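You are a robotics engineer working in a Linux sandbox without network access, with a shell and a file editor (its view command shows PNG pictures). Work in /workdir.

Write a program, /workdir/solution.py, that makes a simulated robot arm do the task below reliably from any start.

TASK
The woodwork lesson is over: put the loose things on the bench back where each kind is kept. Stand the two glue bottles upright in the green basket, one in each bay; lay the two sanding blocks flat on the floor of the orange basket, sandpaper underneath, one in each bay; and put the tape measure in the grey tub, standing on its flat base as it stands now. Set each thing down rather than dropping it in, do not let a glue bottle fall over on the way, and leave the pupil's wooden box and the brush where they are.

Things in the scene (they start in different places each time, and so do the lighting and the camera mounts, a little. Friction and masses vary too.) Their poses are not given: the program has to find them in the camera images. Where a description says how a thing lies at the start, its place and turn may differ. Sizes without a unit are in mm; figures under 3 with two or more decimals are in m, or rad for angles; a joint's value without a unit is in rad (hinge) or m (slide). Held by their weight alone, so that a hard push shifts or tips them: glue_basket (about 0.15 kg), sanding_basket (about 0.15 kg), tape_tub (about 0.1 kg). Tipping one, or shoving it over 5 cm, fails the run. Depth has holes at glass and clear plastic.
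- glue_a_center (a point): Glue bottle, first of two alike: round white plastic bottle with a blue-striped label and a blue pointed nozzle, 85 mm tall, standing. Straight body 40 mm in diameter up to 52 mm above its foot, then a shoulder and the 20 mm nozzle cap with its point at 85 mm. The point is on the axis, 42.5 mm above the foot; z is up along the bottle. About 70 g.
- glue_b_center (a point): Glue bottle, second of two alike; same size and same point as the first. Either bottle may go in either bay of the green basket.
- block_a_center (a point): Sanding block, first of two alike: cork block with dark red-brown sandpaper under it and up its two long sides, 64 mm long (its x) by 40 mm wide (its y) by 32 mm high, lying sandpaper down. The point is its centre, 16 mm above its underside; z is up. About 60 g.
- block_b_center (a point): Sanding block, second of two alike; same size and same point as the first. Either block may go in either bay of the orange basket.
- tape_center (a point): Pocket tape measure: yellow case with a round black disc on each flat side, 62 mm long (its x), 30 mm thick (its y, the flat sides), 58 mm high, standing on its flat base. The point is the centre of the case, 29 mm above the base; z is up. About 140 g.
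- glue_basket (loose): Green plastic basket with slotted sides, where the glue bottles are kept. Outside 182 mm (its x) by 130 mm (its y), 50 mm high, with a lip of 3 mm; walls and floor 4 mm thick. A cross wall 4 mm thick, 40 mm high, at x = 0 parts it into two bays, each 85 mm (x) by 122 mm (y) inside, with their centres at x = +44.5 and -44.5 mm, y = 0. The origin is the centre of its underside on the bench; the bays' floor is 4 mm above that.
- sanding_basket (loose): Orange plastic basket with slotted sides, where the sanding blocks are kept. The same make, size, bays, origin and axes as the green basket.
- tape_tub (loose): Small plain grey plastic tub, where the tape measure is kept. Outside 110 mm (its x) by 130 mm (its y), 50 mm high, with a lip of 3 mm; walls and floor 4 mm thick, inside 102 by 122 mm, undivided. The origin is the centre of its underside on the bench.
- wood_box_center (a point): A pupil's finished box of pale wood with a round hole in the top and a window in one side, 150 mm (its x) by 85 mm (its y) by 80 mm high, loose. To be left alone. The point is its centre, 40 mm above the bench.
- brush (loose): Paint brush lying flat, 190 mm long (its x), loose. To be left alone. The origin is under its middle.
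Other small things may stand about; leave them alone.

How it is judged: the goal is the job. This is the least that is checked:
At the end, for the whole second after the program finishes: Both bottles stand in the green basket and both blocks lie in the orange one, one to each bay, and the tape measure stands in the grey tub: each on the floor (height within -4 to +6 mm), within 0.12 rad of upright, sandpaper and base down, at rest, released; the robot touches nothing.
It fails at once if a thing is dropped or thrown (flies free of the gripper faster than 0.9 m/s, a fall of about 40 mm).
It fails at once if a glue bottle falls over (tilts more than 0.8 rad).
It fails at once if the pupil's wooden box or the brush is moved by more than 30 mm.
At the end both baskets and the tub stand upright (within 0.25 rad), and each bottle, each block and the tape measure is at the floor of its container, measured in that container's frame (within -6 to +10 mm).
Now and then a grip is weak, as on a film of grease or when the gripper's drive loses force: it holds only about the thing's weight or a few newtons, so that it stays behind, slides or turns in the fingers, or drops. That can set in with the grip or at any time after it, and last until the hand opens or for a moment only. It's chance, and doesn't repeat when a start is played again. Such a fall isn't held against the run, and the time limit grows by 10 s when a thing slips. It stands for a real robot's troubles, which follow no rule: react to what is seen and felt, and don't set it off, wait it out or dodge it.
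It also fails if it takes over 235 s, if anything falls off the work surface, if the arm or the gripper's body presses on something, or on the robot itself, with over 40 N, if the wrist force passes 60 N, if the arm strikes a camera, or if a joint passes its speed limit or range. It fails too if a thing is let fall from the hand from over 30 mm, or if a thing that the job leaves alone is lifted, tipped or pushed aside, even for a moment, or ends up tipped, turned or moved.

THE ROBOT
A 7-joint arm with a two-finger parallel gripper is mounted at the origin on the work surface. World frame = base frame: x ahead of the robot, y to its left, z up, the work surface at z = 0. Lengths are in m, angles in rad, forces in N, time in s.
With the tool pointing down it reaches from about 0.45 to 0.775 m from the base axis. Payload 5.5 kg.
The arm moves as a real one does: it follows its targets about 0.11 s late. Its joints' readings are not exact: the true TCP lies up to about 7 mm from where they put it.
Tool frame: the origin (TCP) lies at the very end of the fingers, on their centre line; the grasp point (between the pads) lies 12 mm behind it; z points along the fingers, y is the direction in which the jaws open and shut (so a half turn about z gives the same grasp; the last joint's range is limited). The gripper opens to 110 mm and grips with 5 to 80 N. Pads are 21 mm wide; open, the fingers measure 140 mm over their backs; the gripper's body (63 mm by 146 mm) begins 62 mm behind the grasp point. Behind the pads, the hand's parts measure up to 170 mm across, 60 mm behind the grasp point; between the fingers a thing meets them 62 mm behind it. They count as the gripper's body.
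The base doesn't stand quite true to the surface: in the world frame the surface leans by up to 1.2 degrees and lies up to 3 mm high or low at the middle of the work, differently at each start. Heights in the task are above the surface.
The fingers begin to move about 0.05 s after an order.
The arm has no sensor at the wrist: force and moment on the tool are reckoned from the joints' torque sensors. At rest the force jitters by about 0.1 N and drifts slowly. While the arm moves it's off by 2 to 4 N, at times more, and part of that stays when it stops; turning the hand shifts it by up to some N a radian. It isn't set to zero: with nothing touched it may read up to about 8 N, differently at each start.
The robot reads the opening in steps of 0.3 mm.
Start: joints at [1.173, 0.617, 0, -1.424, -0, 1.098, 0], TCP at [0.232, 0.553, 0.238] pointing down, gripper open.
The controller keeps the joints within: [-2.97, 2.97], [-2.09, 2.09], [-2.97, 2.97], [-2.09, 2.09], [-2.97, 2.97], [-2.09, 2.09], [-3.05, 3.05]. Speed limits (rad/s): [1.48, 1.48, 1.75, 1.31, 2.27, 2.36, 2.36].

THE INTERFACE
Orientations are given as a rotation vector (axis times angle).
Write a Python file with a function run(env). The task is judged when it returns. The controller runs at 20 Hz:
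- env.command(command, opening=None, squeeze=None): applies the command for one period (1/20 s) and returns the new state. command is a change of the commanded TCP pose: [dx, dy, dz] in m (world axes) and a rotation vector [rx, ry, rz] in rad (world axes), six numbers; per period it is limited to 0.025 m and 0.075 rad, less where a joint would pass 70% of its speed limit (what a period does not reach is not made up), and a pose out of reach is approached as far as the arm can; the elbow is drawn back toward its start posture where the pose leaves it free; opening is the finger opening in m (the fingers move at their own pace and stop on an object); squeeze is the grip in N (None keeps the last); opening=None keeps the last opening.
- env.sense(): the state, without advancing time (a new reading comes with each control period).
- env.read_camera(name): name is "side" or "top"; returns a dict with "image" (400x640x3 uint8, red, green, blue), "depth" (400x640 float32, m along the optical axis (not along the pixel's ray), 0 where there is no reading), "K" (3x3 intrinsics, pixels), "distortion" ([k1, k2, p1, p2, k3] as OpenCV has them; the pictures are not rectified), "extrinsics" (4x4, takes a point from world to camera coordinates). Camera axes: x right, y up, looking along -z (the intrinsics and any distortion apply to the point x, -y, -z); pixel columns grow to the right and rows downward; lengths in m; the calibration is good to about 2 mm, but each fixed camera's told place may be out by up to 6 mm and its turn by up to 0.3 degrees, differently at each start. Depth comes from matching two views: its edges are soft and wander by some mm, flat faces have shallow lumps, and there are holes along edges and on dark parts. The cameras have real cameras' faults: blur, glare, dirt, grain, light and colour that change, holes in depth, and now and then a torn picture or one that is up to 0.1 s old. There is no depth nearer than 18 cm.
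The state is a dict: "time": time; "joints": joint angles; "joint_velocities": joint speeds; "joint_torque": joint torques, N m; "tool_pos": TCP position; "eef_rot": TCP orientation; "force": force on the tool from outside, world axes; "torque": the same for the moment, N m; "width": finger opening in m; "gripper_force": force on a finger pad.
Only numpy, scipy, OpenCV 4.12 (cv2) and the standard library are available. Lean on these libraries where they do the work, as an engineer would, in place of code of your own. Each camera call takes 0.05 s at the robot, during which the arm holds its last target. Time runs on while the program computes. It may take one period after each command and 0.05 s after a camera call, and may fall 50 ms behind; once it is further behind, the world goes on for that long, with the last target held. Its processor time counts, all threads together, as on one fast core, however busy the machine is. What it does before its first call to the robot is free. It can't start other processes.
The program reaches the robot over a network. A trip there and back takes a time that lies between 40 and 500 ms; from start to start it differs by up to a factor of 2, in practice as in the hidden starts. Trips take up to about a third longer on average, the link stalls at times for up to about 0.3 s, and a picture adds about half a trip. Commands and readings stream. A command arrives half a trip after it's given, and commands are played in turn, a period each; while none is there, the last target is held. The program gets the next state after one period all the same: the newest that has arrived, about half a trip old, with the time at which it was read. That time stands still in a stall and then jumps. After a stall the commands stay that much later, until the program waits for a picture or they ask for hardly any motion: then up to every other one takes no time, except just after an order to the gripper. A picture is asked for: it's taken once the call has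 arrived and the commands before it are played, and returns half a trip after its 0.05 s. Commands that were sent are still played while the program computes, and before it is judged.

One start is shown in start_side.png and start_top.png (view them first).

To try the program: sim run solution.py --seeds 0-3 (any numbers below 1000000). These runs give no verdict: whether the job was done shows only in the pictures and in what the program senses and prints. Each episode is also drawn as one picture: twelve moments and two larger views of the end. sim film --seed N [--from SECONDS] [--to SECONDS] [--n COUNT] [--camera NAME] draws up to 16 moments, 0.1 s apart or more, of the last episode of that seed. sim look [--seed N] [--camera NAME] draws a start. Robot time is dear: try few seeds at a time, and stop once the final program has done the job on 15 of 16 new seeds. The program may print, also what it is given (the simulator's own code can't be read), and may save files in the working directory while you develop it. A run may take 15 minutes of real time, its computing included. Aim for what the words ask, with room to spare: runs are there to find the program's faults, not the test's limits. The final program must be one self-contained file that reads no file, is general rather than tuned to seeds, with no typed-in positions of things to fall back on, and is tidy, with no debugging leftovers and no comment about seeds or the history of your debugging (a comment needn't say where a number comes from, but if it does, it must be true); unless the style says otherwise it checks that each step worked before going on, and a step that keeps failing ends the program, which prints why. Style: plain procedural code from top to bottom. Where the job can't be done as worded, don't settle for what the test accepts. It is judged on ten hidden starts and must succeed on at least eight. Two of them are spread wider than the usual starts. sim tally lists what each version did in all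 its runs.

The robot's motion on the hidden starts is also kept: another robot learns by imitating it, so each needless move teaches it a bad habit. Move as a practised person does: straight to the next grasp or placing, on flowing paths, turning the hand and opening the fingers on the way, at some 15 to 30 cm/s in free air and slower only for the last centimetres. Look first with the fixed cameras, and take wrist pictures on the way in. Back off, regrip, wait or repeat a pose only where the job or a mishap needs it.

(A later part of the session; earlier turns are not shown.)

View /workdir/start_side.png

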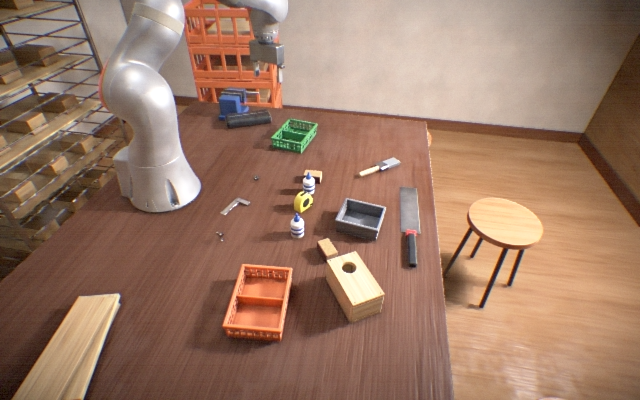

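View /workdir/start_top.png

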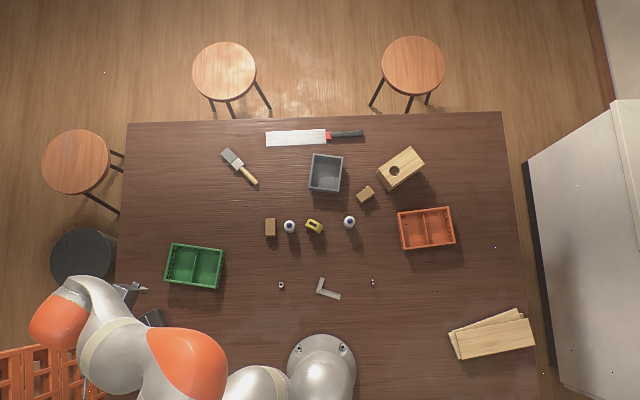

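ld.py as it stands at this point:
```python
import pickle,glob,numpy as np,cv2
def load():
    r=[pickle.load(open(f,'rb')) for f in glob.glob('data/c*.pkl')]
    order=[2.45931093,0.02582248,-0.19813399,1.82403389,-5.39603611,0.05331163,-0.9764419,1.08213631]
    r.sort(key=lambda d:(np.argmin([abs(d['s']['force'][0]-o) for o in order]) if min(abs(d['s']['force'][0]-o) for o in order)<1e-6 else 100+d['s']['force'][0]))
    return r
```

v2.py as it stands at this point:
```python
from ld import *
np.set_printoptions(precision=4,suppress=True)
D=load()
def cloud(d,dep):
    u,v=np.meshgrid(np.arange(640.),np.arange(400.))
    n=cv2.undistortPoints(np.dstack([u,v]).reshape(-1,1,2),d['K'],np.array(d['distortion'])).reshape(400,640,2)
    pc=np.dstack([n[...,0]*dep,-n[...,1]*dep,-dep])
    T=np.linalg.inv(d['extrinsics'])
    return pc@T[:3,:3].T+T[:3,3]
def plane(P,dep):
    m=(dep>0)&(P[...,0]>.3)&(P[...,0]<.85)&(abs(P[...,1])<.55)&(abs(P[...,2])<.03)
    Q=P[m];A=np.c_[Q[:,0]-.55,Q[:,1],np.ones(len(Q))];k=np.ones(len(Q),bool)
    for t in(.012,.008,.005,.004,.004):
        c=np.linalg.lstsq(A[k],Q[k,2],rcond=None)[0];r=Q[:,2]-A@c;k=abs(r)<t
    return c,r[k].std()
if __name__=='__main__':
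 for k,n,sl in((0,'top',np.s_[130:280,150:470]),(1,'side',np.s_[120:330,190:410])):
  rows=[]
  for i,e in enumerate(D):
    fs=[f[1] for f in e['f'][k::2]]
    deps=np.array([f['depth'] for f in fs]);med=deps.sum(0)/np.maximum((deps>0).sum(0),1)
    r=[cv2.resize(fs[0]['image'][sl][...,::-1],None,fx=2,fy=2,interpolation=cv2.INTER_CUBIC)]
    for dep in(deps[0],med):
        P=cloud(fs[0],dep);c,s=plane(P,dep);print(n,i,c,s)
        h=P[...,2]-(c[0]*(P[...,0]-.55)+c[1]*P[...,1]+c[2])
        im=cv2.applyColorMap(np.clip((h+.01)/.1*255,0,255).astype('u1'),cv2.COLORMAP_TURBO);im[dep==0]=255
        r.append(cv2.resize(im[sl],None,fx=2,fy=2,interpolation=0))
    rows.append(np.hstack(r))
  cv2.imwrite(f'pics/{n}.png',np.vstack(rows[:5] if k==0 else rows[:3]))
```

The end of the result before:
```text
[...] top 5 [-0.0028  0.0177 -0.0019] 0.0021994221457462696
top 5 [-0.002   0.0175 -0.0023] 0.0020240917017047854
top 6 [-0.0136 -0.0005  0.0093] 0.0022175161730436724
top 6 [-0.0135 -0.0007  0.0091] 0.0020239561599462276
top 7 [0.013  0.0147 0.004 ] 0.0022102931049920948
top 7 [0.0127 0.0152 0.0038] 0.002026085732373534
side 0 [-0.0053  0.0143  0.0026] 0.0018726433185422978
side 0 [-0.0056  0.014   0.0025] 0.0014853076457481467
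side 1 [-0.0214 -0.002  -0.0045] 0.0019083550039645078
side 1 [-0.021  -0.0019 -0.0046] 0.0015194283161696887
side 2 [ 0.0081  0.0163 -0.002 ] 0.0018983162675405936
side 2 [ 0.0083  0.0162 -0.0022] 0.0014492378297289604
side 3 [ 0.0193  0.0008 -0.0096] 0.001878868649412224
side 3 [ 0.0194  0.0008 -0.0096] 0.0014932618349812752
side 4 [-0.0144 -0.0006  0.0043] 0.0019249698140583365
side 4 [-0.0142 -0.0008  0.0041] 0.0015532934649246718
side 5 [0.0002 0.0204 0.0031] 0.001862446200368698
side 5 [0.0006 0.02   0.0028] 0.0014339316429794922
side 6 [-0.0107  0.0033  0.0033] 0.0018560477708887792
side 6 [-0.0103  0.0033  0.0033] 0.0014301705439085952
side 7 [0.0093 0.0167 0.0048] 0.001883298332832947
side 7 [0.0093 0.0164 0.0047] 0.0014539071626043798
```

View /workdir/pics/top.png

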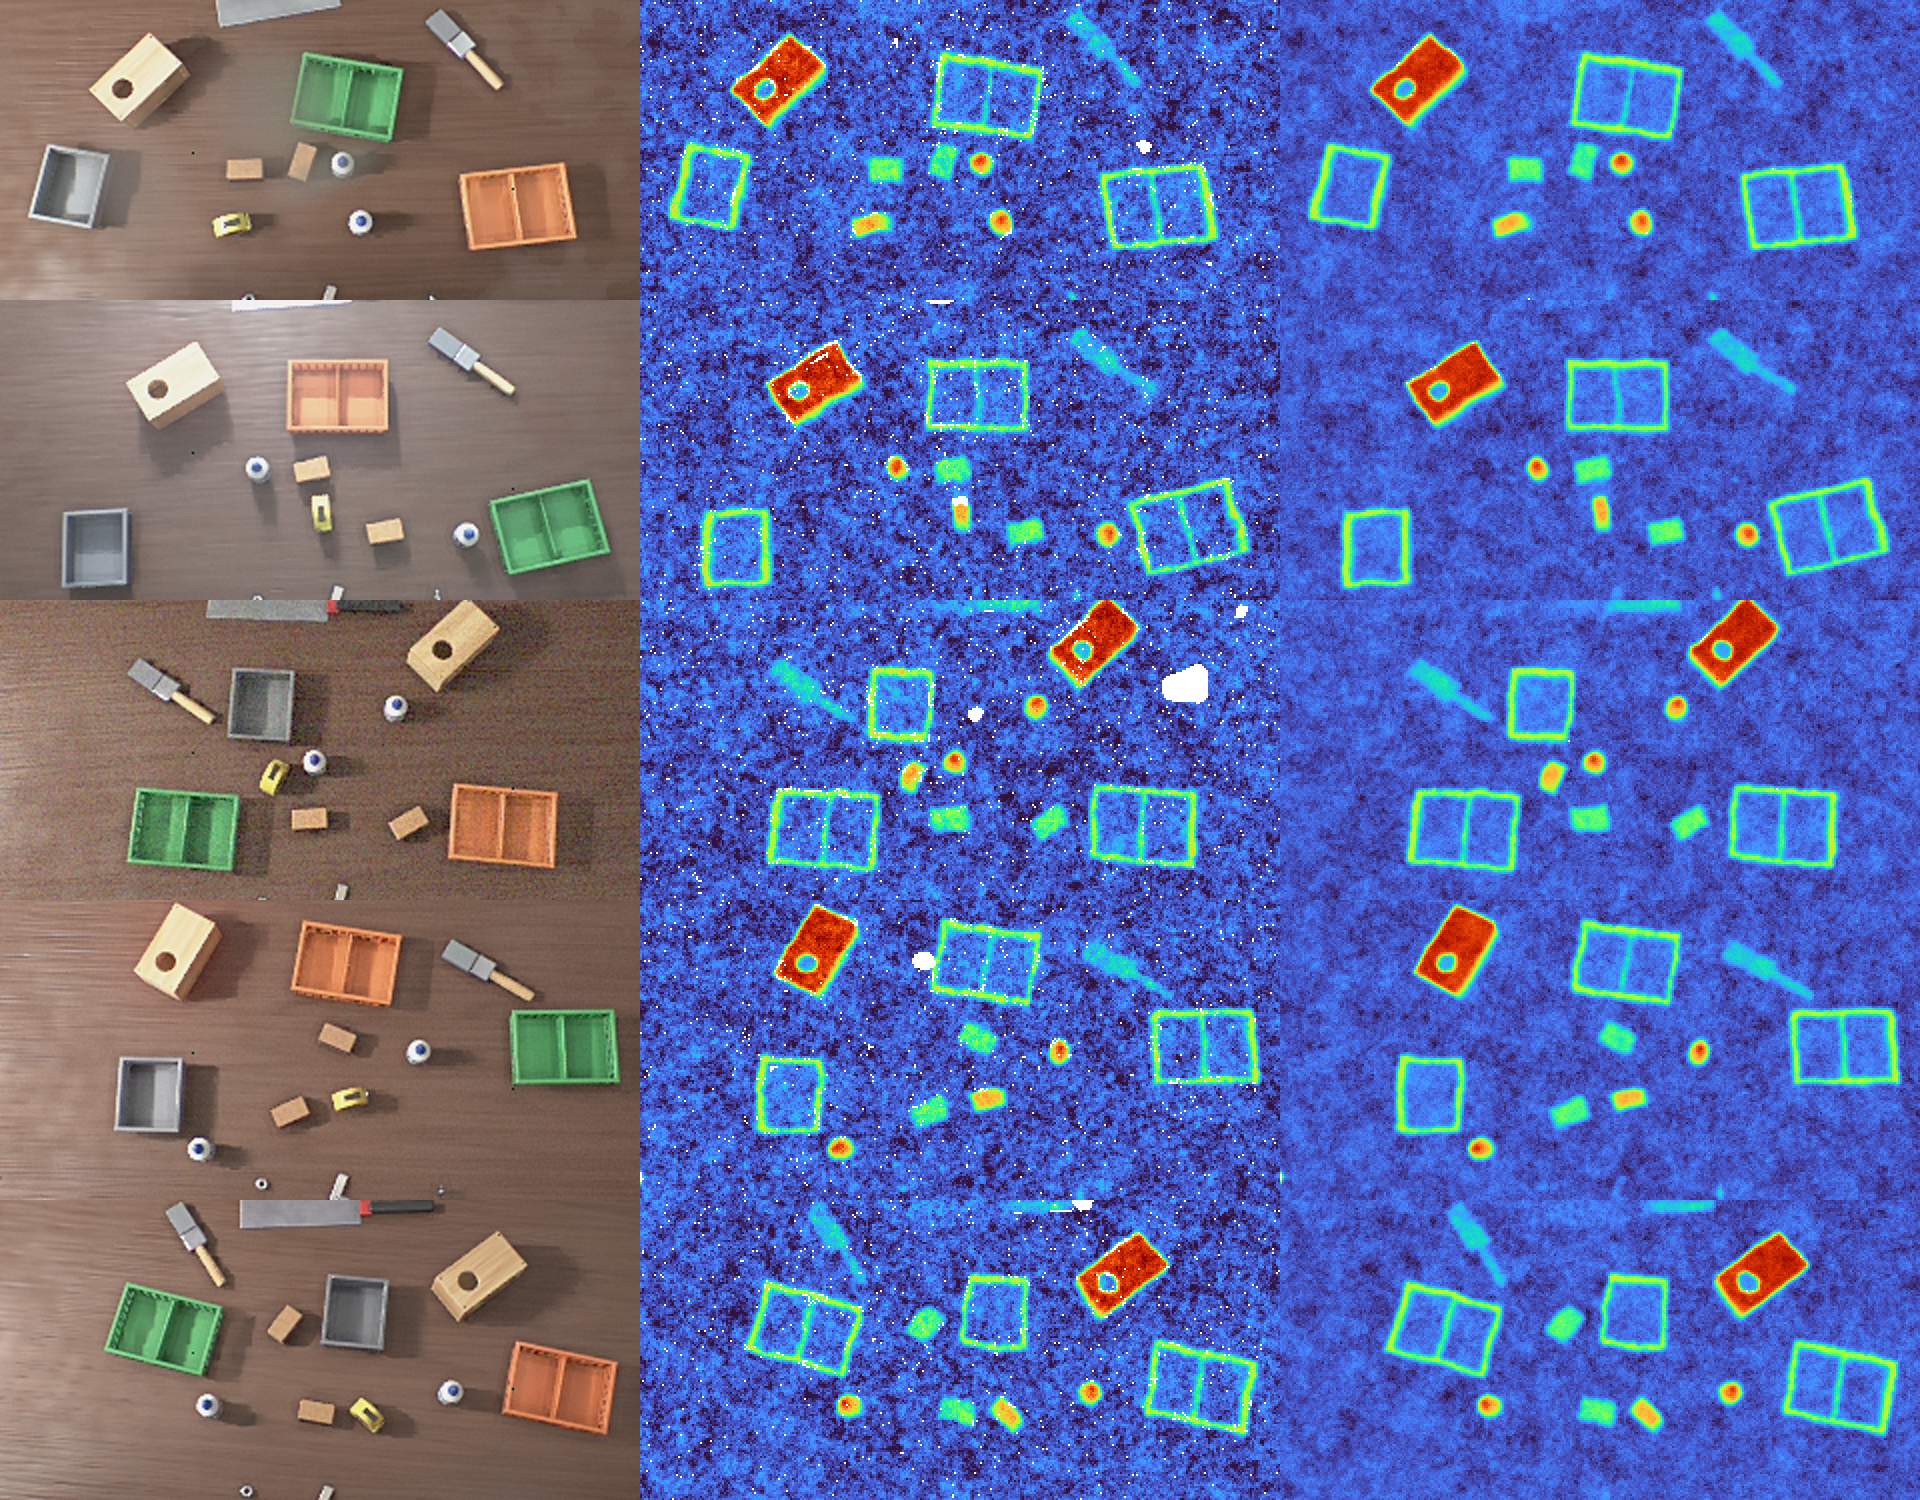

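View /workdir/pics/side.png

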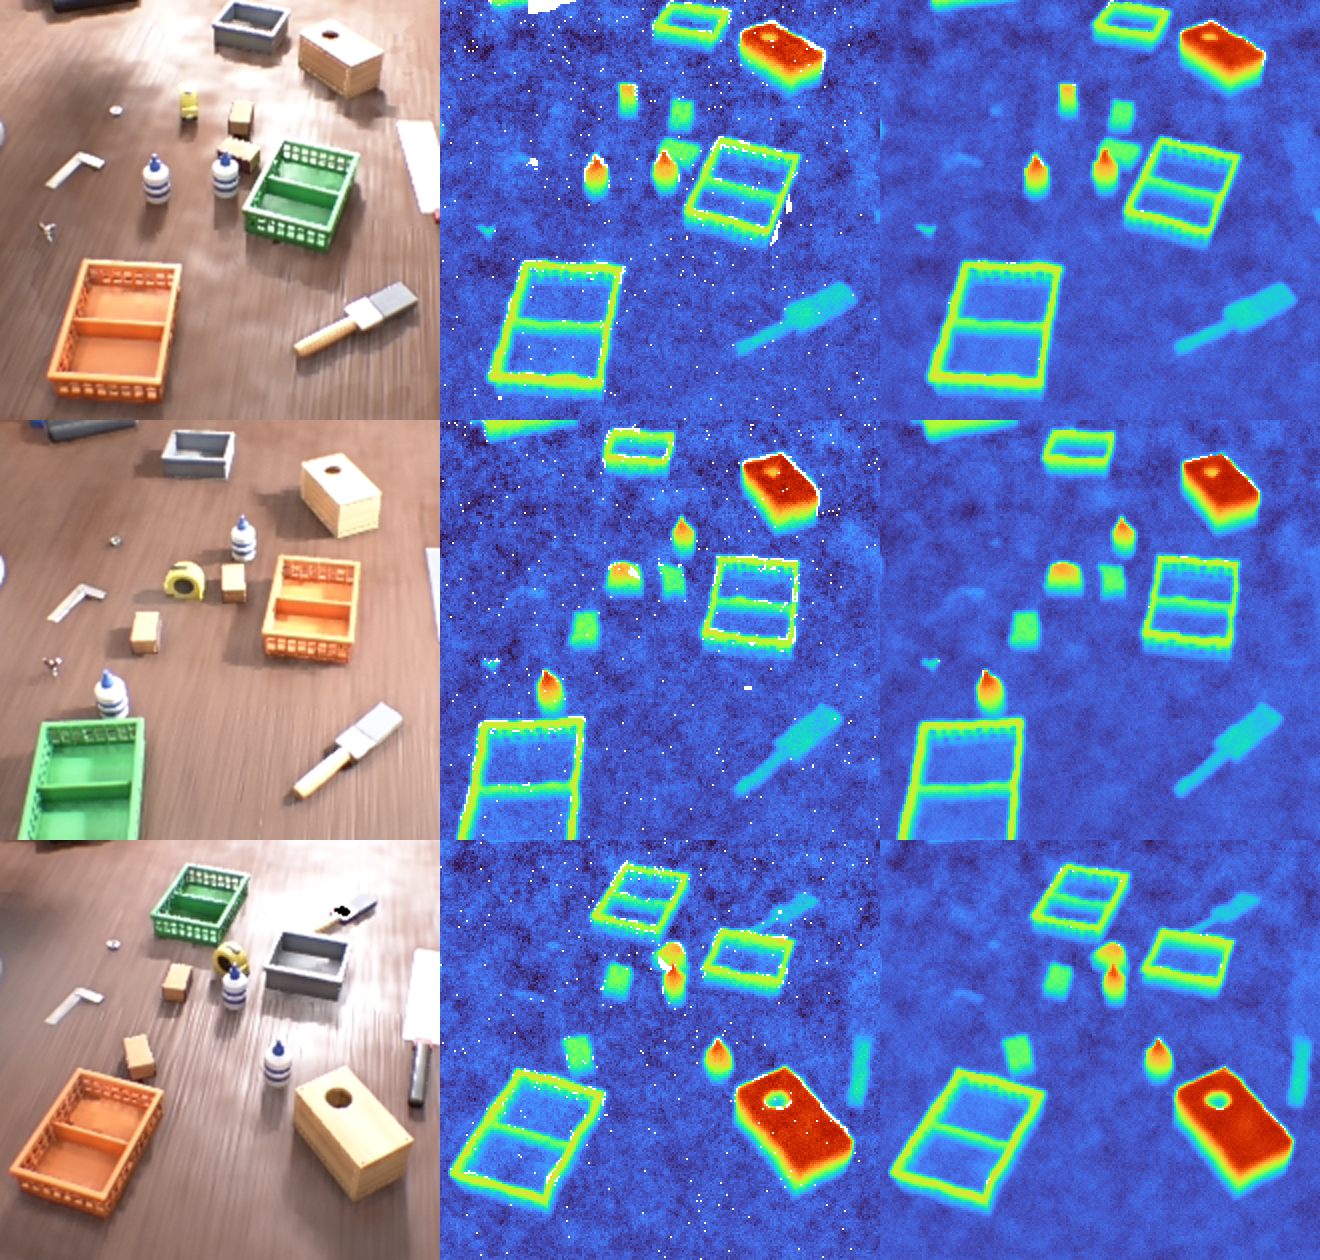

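```bash
cd /workdir; cat > cap2.py <<'E'
import numpy as np, pickle, time, os
from scipy.spatial.transform import Rotation as R
def run(env):
    s=env.sense(); out={'s':s,'f':[],'g':[],'log':[]}
    for i in range(3):
        for c in ('top','side'): out['f'].append((c,env.read_camera(c)))
    p=s['tool_pos'].copy(); r=R.from_rotvec(s['eef_rot'])
    for tgt,yaw,op in (((.52,.15,.16),0,.07),((.52,-.1,.14),.8,.11),((.6,0,.14),1.57,.07),((.5,-.3,.14),2.3,.04)):
        r1=R.from_euler('z',yaw+np.pi)*R.from_euler('x',np.pi)
        dr=(r1*r.inv()).as_rotvec(); dp=np.array(tgt)-p
        n=int(max(np.linalg.norm(dp)/.009,np.linalg.norm(dr)/.04))+4
        u=np.linspace(0,1,n+1);u=u*u*(3-2*u)
        for k,du in enumerate(list(np.diff(u))+[0]*14):
            s=env.command(np.r_[dp*du,dr*du],opening=op);p=p+dp*du
            out['log'].append((p.copy(),op,s))
        r=r1
        print(np.round((s['tool_pos']-p)*1e3,2),(R.from_rotvec(s['eef_rot'])*r.inv()).as_rotvec().round(4),s['joints'].round(3),s['width'],s['force'].round(1))
        out['g'].append((s,[env.read_camera('side'),env.read_camera('side'),env.read_camera('top')]))
    pickle.dump(out,open('data/g%d.pkl'%(time.time_ns()//1000%10**10),'wb'))
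E
sim run cap2.py --seeds 8-10; cat > v3.py <<'E'
from ld import *
G=[pickle.load(open(f,'rb')) for f in sorted(glob.glob('data/g*.pkl'))]
rows=[]
def proj(d,p):
    c=d['extrinsics']@np.r_[p,1]
    return cv2.projectPoints(np.array([[c[0],-c[1],-c[2]]]),np.zeros(3),np.zeros(3),d['K'],np.array(d['distortion']))[0].ravel()
for g in G[:2]:
  for k in(0,2):
    a=[];b=[]
    for s,fs in g['g']:
        d=fs[k];u,v=proj(d,s['tool_pos']+[0,0,.06]).astype(int)
        sl=np.s_[v-50:v+50,u-50:u+50]
        a.append(cv2.resize(d['image'][sl][...,::-1],None,fx=4,fy=4,interpolation=cv2.INTER_CUBIC))
        z=-(d['extrinsics']@np.r_[s['tool_pos']+[0,0,.06],1])[2]
        im=cv2.applyColorMap(np.clip((d['depth'][sl]-z+.12)/.24*255,0,255).astype('u1'),cv2.COLORMAP_TURBO);im[d['depth'][sl]==0]=255
        b.append(cv2.resize(im,None,fx=4,fy=4,interpolation=0))
    rows+=[np.hstack(a),np.hstack(b)] if k==0 else [np.hstack(a)]
cv2.imwrite('pics/g.png',np.vstack(rows[:5]))
for p,op,s in G[0]['log'][:130:2]: print(round(s['time'],2),p.round(4),s['tool_pos'].round(4),op,round(s['width'],4),s['force'].round(1))
E
python3 v3.py
```

View /workdir/pics/g.png

```text
seed 8: ran (20.38 s)
  peaks (forces smoothed over 0.04 s; joint_speed as a share of its limit): {'wrist_N': 1.53, 'joint_speed': 0.48}
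  printed:
    [-0.03  0.01 -0.03] [-0.      0.      0.0001] [ 0.422  0.613 -0.193 -1.68   0.145  0.863  0.169] 0.06993 [-2.9  5.4  3.2]
    [-0.   -0.01 -0.01] [-0.     -0.0001 -0.    ] [-0.212  0.617  0.029 -1.726 -0.024  0.799 -0.971] 0.10989 [-1.5  2.2  3.8]
    [-0.01  0.04 -0.02] [0. 0. 0.] [-0.104  0.749  0.157 -1.489 -0.135  0.915 -1.476] 0.06993 [ 2.3 -1.   1.5]
    [-0.02 -0.01 -0.02] [ 0.  0. -0.] [-0.651  0.718  0.161 -1.548 -0.137  0.887 -2.742] 0.03996 [7.  1.3 2.7]
seed 9: ran (21.09 s)
  peaks (forces smoothed over 0.04 s; joint_speed as a share of its limit): {'wrist_N': 2.45, 'joint_speed': 0.47}
  printed:
    [ 0.03 -0.05 -0.05] [-0.      0.0001 -0.0001] [ 0.423  0.613 -0.195 -1.68   0.147  0.863  0.167] 0.06993 [-4.6 -4.2 -3.5]
    [ 0.05 -0.04 -0.02] [-0.0001  0.     -0.0001] [-0.212  0.617  0.03  -1.726 -0.024  0.799 -0.971] 0.10989 [-2.8 -1.8 -3.3]
    [ 0.03 -0.04 -0.01] [-0.     -0.0001 -0.0002] [-0.106  0.749  0.159 -1.488 -0.137  0.915 -1.474] 0.06993 [-2.3 -0.8 -3.6]
    [ 0.02 -0.04 -0.04] [-0.     -0.     -0.0002] [-0.654  0.718  0.166 -1.548 -0.141  0.887 -2.739] 0.03996 [-3.2  3.2 -0.9]
seed 10: ran (22.04 s)
  peaks (forces smoothed over 0.04 s; joint_speed as a share of its limit): {'wrist_N': 4.37, 'joint_speed': 0.48}
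  printed:
    [-0.05  0.08  0.05] [-0.     -0.      0.0003] [ 0.433  0.614 -0.207 -1.68   0.156  0.864  0.16 ] 0.06993 [2.3 8.  3.5]
    [-0.01 -0.02 -0.02] [-0.      0.     -0.0001] [-0.212  0.617  0.03  -1.726 -0.024  0.799 -0.971] 0.10989 [1.6 7.  4.9]
    [-0.   -0.01  0.02] [ 0.     -0.0001 -0.0003] [-0.107  0.749  0.162 -1.489 -0.139  0.915 -1.473] 0.06993 [-0.5  5.9  2.8]
    [-0.   -0.   -0.01] [ 0.0001  0.     -0.0001] [-0.652  0.718  0.163 -1.548 -0.138  0.887 -2.741] 0.03996 [0.8 3.2 3.2]
seed 8 drawn, picture: /workdir/pics/film_11_8.png
seed 9 drawn, picture: /workdir/pics/film_11_9.png
seed 10 drawn, picture: /workdir/pics/film_11_10.png
3 run
2.81 [0.2327 0.5528 0.2375] [0.2325 0.5532 0.2375] 0.07 0.1106 [-0.3 -0.9  3.3]
2.9 [0.2346 0.5501 0.2369] [0.2324 0.5532 0.2375] 0.07 0.1106 [-0.4 -0.8  3.3]
3.0 [0.2383 0.545  0.2359] [0.2325 0.5531 0.2375] 0.07 0.1106 [-0.4 -0.9  3.4]
3.11 [0.2436 0.5375 0.2345] [0.2326 0.5531 0.2375] 0.07 0.1056 [-0.5 -0.4  3.4]
3.2 [0.2505 0.5279 0.2327] [0.2333 0.552  0.2373] 0.07 0.0786 [-0.7  0.7  3.9]
3.31 [0.2587 0.5164 0.2304] [0.2359 0.5483 0.2365] 0.07 0.0709 [-0.1  0.6  2.4]
3.38 [0.2682 0.5031 0.2279] [0.2387 0.5443 0.2358] 0.07 0.0703 [-1.7  0.9  3.6]
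3.5 [0.2788 0.4882 0.225 ] [0.2448 0.5359 0.2342] 0.07 0.0699 [-1.   1.2  3.5]
3.61 [0.2903 0.472  0.2219] [0.2523 0.5254 0.2322] 0.07 0.0699 [-1.1  1.1  2.1]
3.66 [0.3027 0.4547 0.2186] [0.2564 0.5197 0.231 ] 0.07 0.0699 [-0.7  1.9  3. ]
3.8 [0.3158 0.4363 0.215 ] [0.2697 0.5012 0.2275] 0.07 0.0699 [-0.4  2.1  3.6]
3.91 [0.3295 0.4171 0.2114] [0.2813 0.4849 0.2243] 0.07 0.0699 [-1.7  2.9  2.8]
4.0 [0.3436 0.3974 0.2076] [0.292  0.4699 0.2215] 0.07 0.0699 [-1.5 -0.1  3. ]
4.11 [0.358  0.3771 0.2037] [0.3056 0.4509 0.2178] 0.07 0.0699 [-2.4  2.   2.1]
4.21 [0.3726 0.3567 0.1997] [0.3188 0.4324 0.2142] 0.07 0.0699 [-3.   3.1  3.4]
4.3 [0.3872 0.3362 0.1958] [0.3314 0.4148 0.2109] 0.07 0.0699 [-1.   2.7  4.1]
4.38 [0.4017 0.3159 0.1919] [0.3432 0.3984 0.2077] 0.07 0.0699 [-2.8  3.8  3.6]
4.49 [0.416  0.2959 0.188 ] [0.3588 0.3765 0.2035] 0.07 0.0699 [-2.   2.4  2.3]
4.61 [0.4299 0.2764 0.1843] [0.3741 0.355  0.1994] 0.07 0.0699 [-3.8  3.9  3.1]
4.7 [0.4433 0.2576 0.1807] [0.3868 0.3372 0.1959] 0.07 0.0699 [-2.6  6.   3.7]
4.79 [0.456  0.2397 0.1772] [0.4    0.3187 0.1924] 0.07 0.0699 [-2.9  4.5  3.3]
4.9 [0.468  0.2229 0.174 ] [0.4154 0.2971 0.1882] 0.07 0.0699 [-2.2  3.1  4. ]
5.01 [0.4791 0.2073 0.171 ] [0.4305 0.276  0.1842] 0.07 0.0699 [-3.4  5.   3.5]
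5.09 [0.4892 0.1932 0.1683] [0.4416 0.2603 0.1812] 0.07 0.0699 [-3.   4.2  3.6]
5.18 [0.498  0.1808 0.1659] [0.4534 0.2438 0.178 ] 0.07 0.0699 [-3.5  5.6  2.3]
5.3 [0.5056 0.1702 0.1639] [0.4674 0.224  0.1742] 0.07 0.0699 [-2.2  4.8  1.9]
5.38 [0.5117 0.1617 0.1622] [0.4767 0.2109 0.1717] 0.07 0.0699 [-4.2  5.3  3.3]
5.45 [0.5162 0.1553 0.161 ] [0.4837 0.2011 0.1698] 0.07 0.0699 [-2.6  6.6  3.9]
5.6 [0.519  0.1514 0.1603] [0.4974 0.1817 0.1661] 0.07 0.0699 [-2.9  6.3  2.4]
5.7 [0.52 0.15 0.16] [0.505  0.1711 0.164 ] 0.07 0.0699 [-2.6  6.1  1.5]
5.81 [0.52 0.15 0.16] [0.5116 0.1618 0.1623] 0.07 0.0699 [-2.1  5.7  3.1]
5.91 [0.52 0.15 0.16] [0.516  0.1555 0.161 ] 0.07 0.0699 [-2.7  6.2  3.5]
6.0 [0.52 0.15 0.16] [0.5186 0.1519 0.1604] 0.07 0.0699 [-3.2  5.2  3.8]
6.08 [0.52 0.15 0.16] [0.5196 0.1505 0.1601] 0.07 0.0699 [-3.1  5.5  3.4]
6.2 [0.52 0.15 0.16] [0.5199 0.15   0.16  ] 0.07 0.0699 [-2.8  5.4  3.3]
6.31 [0.52 0.15 0.16] [0.52 0.15 0.16] 0.07 0.0699 [-2.8  5.4  3.3]
6.38 [0.52 0.15 0.16] [0.52 0.15 0.16] 0.07 0.0699 [-2.9  5.4  3.2]
7.9 [0.52   0.147  0.1598] [0.52 0.15 0.16] 0.11 0.0699 [-2.8  5.4  3.2]
8.0 [0.52   0.1386 0.1591] [0.52 0.15 0.16] 0.11 0.0699 [-2.8  5.4  3.3]
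8.09 [0.52   0.1255 0.158 ] [0.52 0.15 0.16] 0.11 0.0699 [-2.8  5.5  3.4]
8.18 [0.52   0.1086 0.1567] [0.52   0.1491 0.1599] 0.11 0.0869 [-2.6  5.7  3.2]
8.3 [0.52   0.0887 0.1551] [0.52   0.1463 0.1597] 0.11 0.1079 [-3.1  7.9  2.7]
8.38 [0.52   0.0666 0.1533] [0.5199 0.1407 0.1592] 0.11 0.1096 [-2.3  8.4  2.8]
8.45 [0.52   0.0431 0.1514] [0.52   0.1335 0.1587] 0.11 0.1099 [-3.1  8.9  3.5]
8.57 [0.52   0.019  0.1495] [0.5201 0.1148 0.1571] 0.11 0.1099 [-3.5  5.9  2.1]
8.69 [ 0.52   -0.005   0.1476] [0.5201 0.0928 0.1554] 0.11 0.1099 [-2.3  6.9  3.2]
8.8 [ 0.52   -0.0279  0.1458] [0.5202 0.0693 0.1535] 0.11 0.1099 [-2.8  6.5  4. ]
8.88 [ 0.52   -0.049   0.1441] [0.5202 0.052  0.1521] 0.11 0.1099 [-2.6  6.8  1.9]
9.0 [ 0.52   -0.0675  0.1426] [0.5202 0.0221 0.1498] 0.11 0.1099 [-1.6  3.7  2.4]
9.07 [ 0.52   -0.0826  0.1414] [0.5202 0.0042 0.1483] 0.11 0.1099 [-2.8  3.   4.3]
9.18 [ 0.52   -0.0934  0.1405] [ 0.5202 -0.021   0.1463] 0.11 0.1099 [-2.7  2.9  3.9]
9.29 [ 0.52   -0.0992  0.1401] [ 0.5201 -0.0443  0.1444] 0.11 0.1099 [-2.4  3.6  3. ]
9.38 [ 0.52 -0.1   0.14] [ 0.5201 -0.0618  0.1431] 0.11 0.1099 [-1.8  3.   3.9]
9.49 [ 0.52 -0.1   0.14] [ 0.52   -0.0791  0.1417] 0.11 0.1099 [-3.7  2.7  2.8]
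9.57 [ 0.52 -0.1   0.14] [ 0.52   -0.0891  0.1409] 0.11 0.1099 [-1.8  2.6  1.5]
9.7 [ 0.52 -0.1   0.14] [ 0.52   -0.0978  0.1402] 0.11 0.1099 [-1.9  0.7  3.6]
9.79 [ 0.52 -0.1   0.14] [ 0.52   -0.0997  0.14  ] 0.11 0.1099 [-1.2  1.4  4. ]
9.9 [ 0.52 -0.1   0.14] [ 0.52   -0.0999  0.14  ] 0.11 0.1099 [-1.2  2.1  4. ]
9.99 [ 0.52 -0.1   0.14] [ 0.52 -0.1   0.14] 0.11 0.1099 [-1.4  2.2  3.8]
11.58 [ 0.5204 -0.0994  0.14  ] [ 0.52 -0.1   0.14] 0.07 0.1099 [-1.4  2.1  3.9]
11.68 [ 0.5237 -0.0953  0.14  ] [ 0.52 -0.1   0.14] 0.07 0.1099 [-1.5  2.1  4. ]
11.82 [ 0.5297 -0.0879  0.14  ] [ 0.52 -0.1   0.14] 0.07 0.1099 [-1.5  2.1  3.9]
11.93 [ 0.5377 -0.0778  0.14  ] [ 0.5202 -0.0997  0.14  ] 0.07 0.1009 [-2.1  1.1  4. ]
11.98 [ 0.5472 -0.066   0.14  ] [ 0.521  -0.0987  0.14  ] 0.07 0.0819 [-2.1  0.7  4. ]
12.09 [ 0.5574 -0.0533  0.14  ] [ 0.5243 -0.0946  0.14  ] 0.07 0.0713 [-3.8  0.5  1.9]
```

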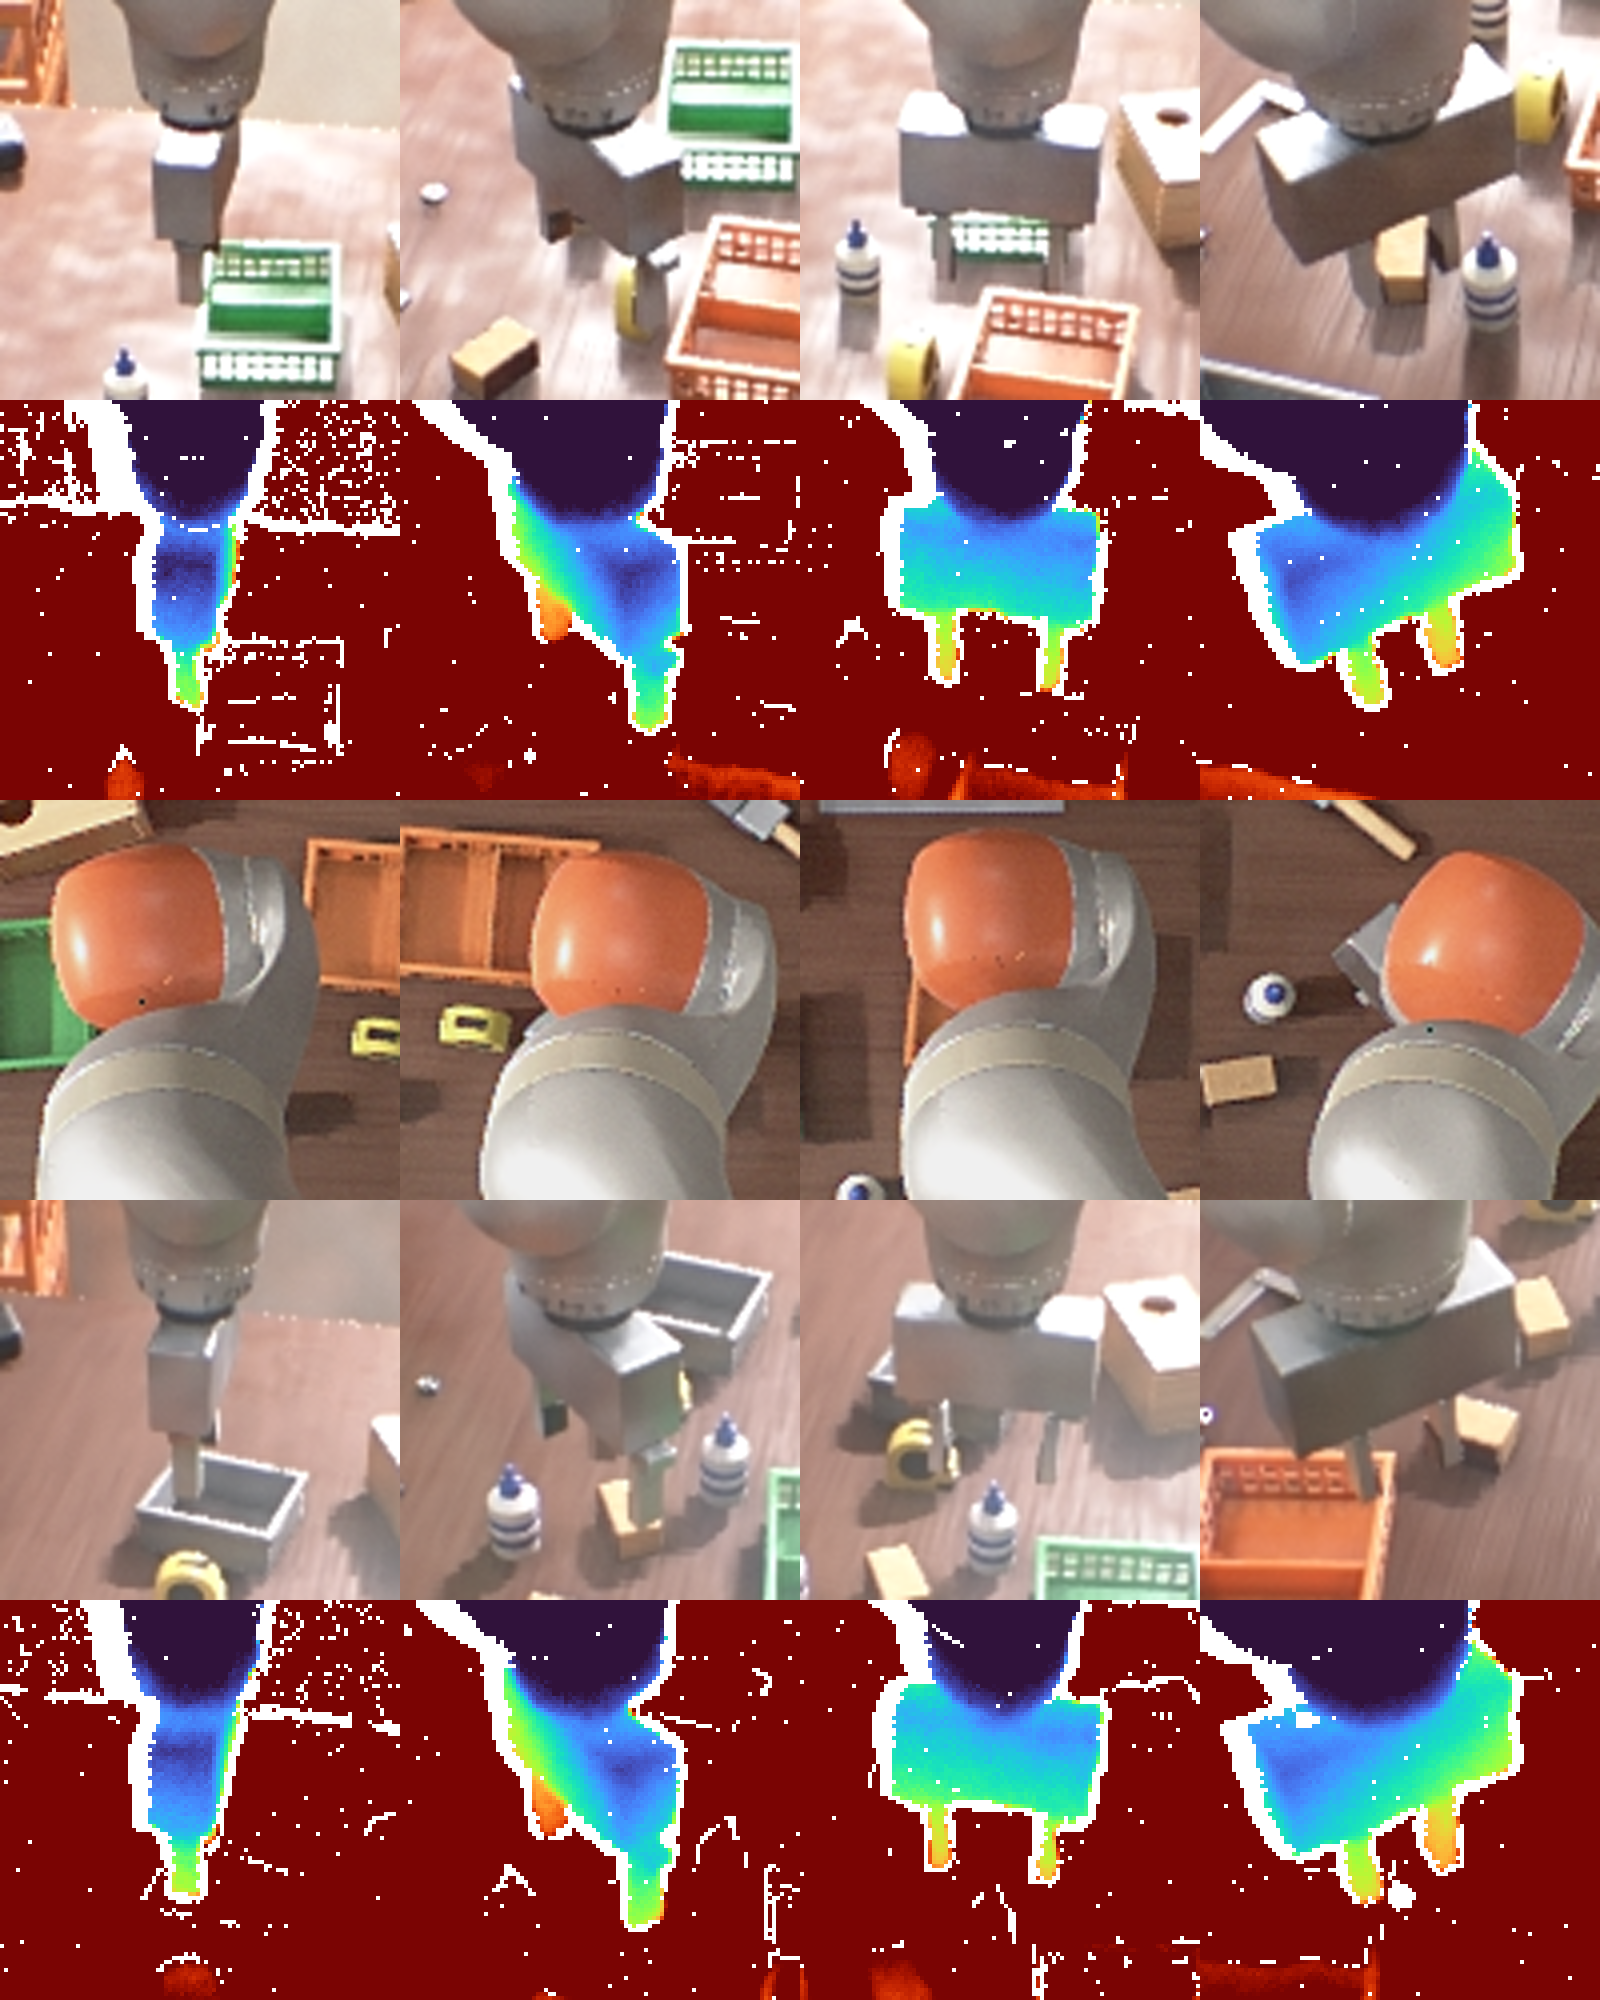

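```bash
cd /workdir; cat > v4.py <<'E'
from v2 import *
from scipy.spatial.transform import Rotation as R
from scipy.optimize import least_squares
G=[pickle.load(open(f,'rb')) for f in sorted(glob.glob('data/g*.pkl'))]
def sdbox(p,c,h):
    q=abs(p-c)-h
    return np.linalg.norm(np.maximum(q,0),axis=1)+np.minimum(q.max(1),0)
rows=[]
for g in G:
    im=np.full((600,1500,3),255,'u1')
    for k,(s,fs) in enumerate(g['g']):
      for d in fs[:2]:
        P=cloud(d,d['depth']); ok=cv2.erode((d['depth']>0).astype('u1'),np.ones((3,3)))>0
        Rm=R.from_rotvec(s['eef_rot']).as_matrix()
        q=(P[ok]-s['tool_pos'])@Rm
        q=q[(abs(q[:,0])<.06)&(abs(q[:,1])<.095)&(q[:,2]<.015)&(q[:,2]>-.22)]
        b=q[(q[:,2]<-.065)&(q[:,2]>-.16)]; b=b[(b[:,2]>-.135)|(np.hypot(b[:,0],b[:,1])>.055)]
        f=least_squares(lambda t:sdbox(b-t@Rm,np.array([0,0,-.074-.03625]),np.array([.025,.073,.03625])),np.zeros(3),loss='cauchy',f_scale=.002)
        print(k,(f.x*1e3).round(1),len(b),np.median(abs(f.fun)).round(4))
        q=q-f.x@Rm
        col=[(255,0,0),(0,160,0),(0,0,255),(0,0,0)][k]
        for p in q*2400:
            cv2.circle(im,(int(250+p[0]),int(550+p[2])),1,col,-1);cv2.circle(im,(int(750+p[1]),int(550+p[2])),1,col,-1)
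            if p[2]>-.14*2400: cv2.circle(im,(int(1250+p[0]),int(300+p[1])),1,col,-1)
    for z in range(0,220,20): cv2.line(im,(0,int(550-z*2.4)),(1000,int(550-z*2.4)),(200,200,200))
    rows.append(im)
cv2.imwrite('pics/g.png',np.vstack(rows[:2]))
E
python3 v4.py
```

View /workdir/pics/g.png

```text
0 [-3.4 -7.8 -4. ] 373 0.0013
0 [-2.  -8.6 -3.5] 361 0.0013
1 [-1.9 -5.9 -4.4] 739 0.001
1 [-1.7 -5.5 -4.6] 720 0.001
2 [-10.   -6.4  -4.6] 839 0.0015
2 [ 2.8 -6.7 -5.1] 830 0.0015
3 [-2.3 -4.1 -3.4] 1106 0.001
3 [-2.4 -4.2 -3.8] 1119 0.001
0 [-6.9  3.  -3.2] 369 0.0012
0 [-6.8  2.5 -2.9] 322 0.0015
1 [-5.6  3.5 -5.6] 716 0.0009
1 [-4.9  2.8 -6.5] 712 0.001
2 [-10.9   2.9  -2.8] 867 0.0015
2 [-13.2   3.4  -2.7] 877 0.0014
3 [-5.1  3.4 -6.5] 1196 0.0009
3 [-5.3  3.  -6.3] 1215 0.0009
0 [-3.9  6.4  1.1] 353 0.0014
0 [-4.4  6.2  0.2] 330 0.0015
1 [-4.   7.2 -1.2] 635 0.0009
1 [-3.5  6.7 -1.1] 658 0.0009
2 [ 3.1  6.5 -0.9] 825 0.0014
2 [ 2.5  6.6 -0.7] 783 0.0016
3 [-3.9  7.3 -0.2] 1192 0.0009
3 [-3.  8.  0.] 1140 0.0009
```

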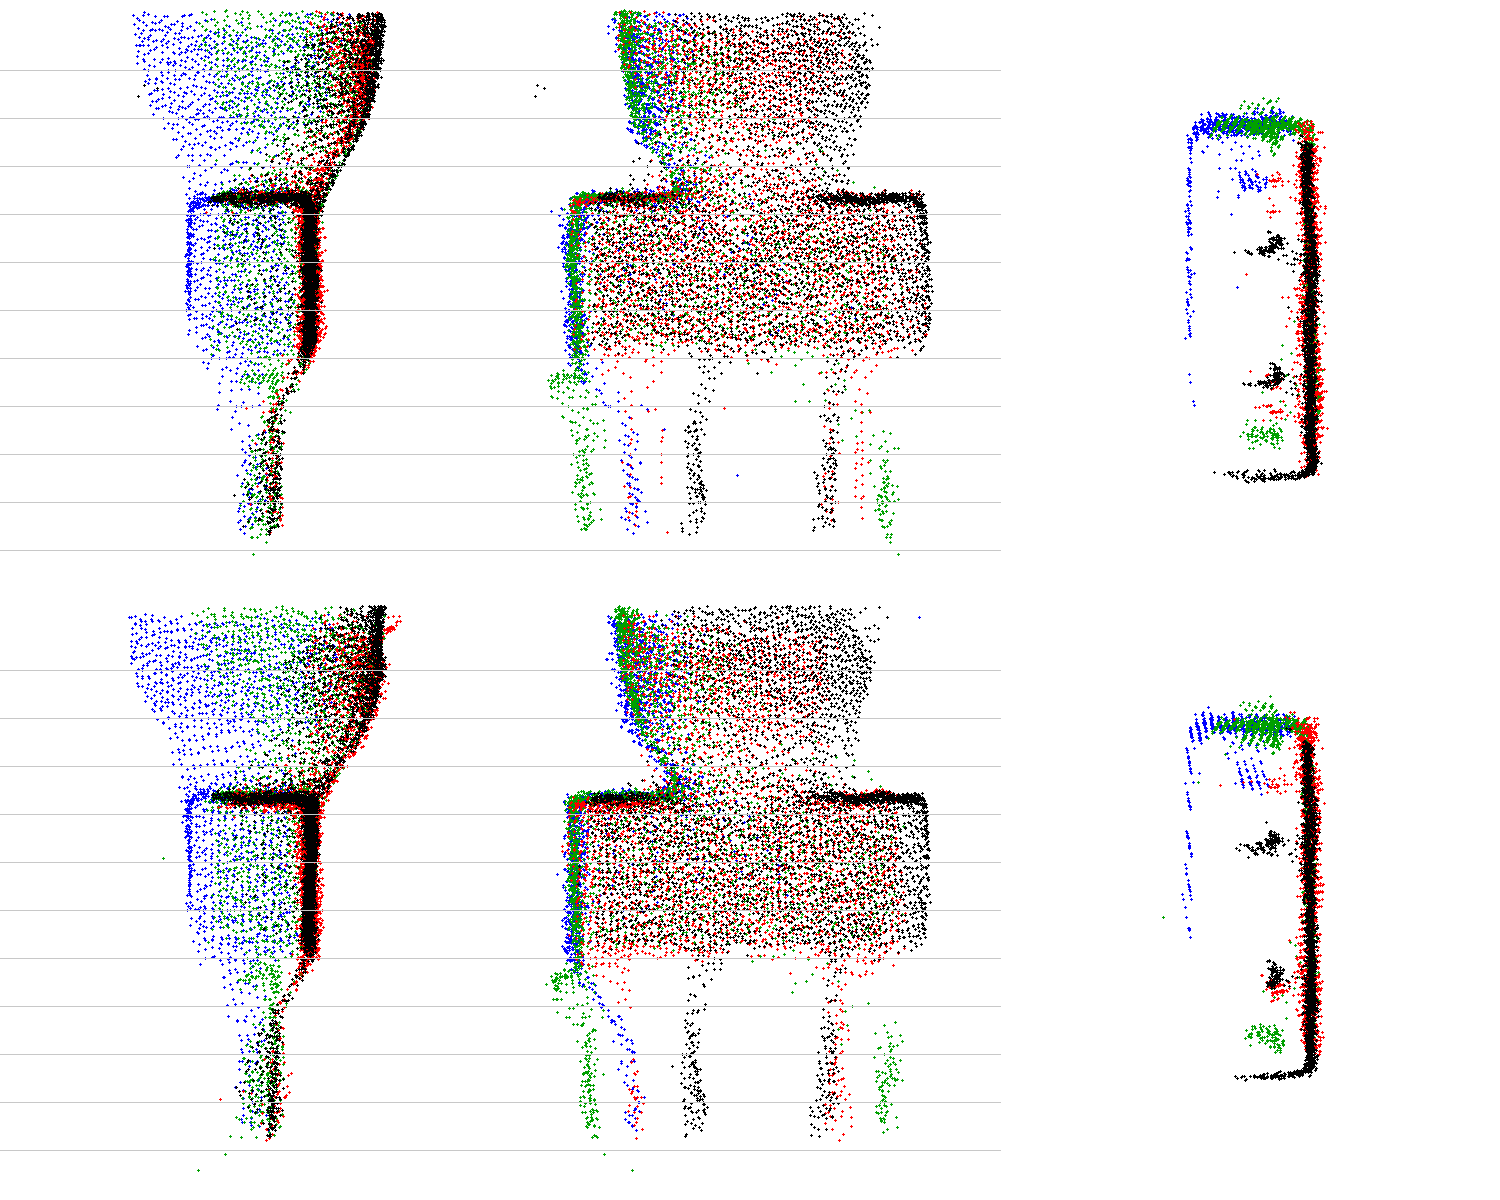

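```bash
cd /workdir; cat > v5.py <<'E'
from v2 import *
D=load()
def crop(i,k,u,v,r=22):
    im=np.mean([f[1]['image'] for f in D[i]['f'][k::2]],0).astype('u1')
    return cv2.resize(im[v-r:v+r,u-r:u+r,::-1],(352,352),interpolation=cv2.INTER_CUBIC)
cv2.imwrite('pics/g.png',np.vstack([np.hstack([crop(1,1,285,200),crop(4,1,286,216),crop(6,1,304,192),crop(3,1,304,235)]),np.hstack([crop(1,0,311,236),crop(4,0,325,236),crop(6,1,295,212),crop(0,0,310,212)])]))
from scipy.spatial.transform import Rotation as R
G=[pickle.load(open(f,'rb')) for f in sorted(glob.glob('data/g*.pkl'))]
off=np.array([[[-1.8,-5.7,-4.5],[-2.3,-4.1,-3.6]],[[-5.2,3.1,-6],[-5.2,3.2,-6.4]],[[-3.8,7,-1.1],[-3.5,7.6,-.1]]])/1e3
for g,o in zip(G,off):
  for k,t in zip((1,3),o):
    s,fs=g['g'][k];d=fs[0];ok=cv2.erode((d['depth']>0).astype('u1'),np.ones((3,3)))>0
    q=(cloud(d,d['depth'])[ok]-s['tool_pos']-t)@R.from_rotvec(s['eef_rot']).as_matrix()
    r=np.hypot(q[:,0],q[:,1]);print([(round(1e3*np.median(r[m]),1),round(1e3*r[m].std(),1)) for z in np.arange(.16,.24,.01) for m in [(r<.075)&(abs(q[:,2]+z)<.003)]].__repr__().replace('np.float64',''))
E
python3 v5.py
```

View /workdir/pics/g.png

```text
[((34.6), (4.0)), ((42.8), (1.6)), ((48.1), (1.5)), ((50.1), (1.1)), ((51.5), (1.2)), ((52.2), (1.6)), ((54.4), (1.9)), ((57.7), (6.0))]
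[((38.6), (2.0)), ((44.6), (1.2)), ((48.6), (1.3)), ((51.4), (0.9)), ((53.2), (0.9)), ((54.0), (1.1)), ((55.4), (1.1)), ((57.2), (3.3))]
[((36.1), (5.3)), ((43.4), (1.9)), ((48.2), (1.7)), ((51.6), (1.8)), ((53.1), (1.3)), ((53.5), (1.4)), ((54.9), (2.1)), ((56.9), (4.8))]
[((37.0), (2.2)), ((43.5), (1.4)), ((48.4), (1.0)), ((51.8), (1.0)), ((53.4), (1.4)), ((54.5), (1.2)), ((55.7), (1.5)), ((57.3), (2.0))]
[((34.9), (2.1)), ((42.3), (1.6)), ((47.7), (1.5)), ((50.0), (1.6)), ((52.8), (1.7)), ((53.8), (1.8)), ((54.7), (2.7)), ((57.0), (4.3))]
[((39.1), (4.0)), ((44.7), (1.1)), ((49.1), (1.2)), ((51.3), (2.9)), ((53.1), (1.4)), ((54.1), (1.2)), ((55.4), (1.3)), ((57.5), (1.9))]
```

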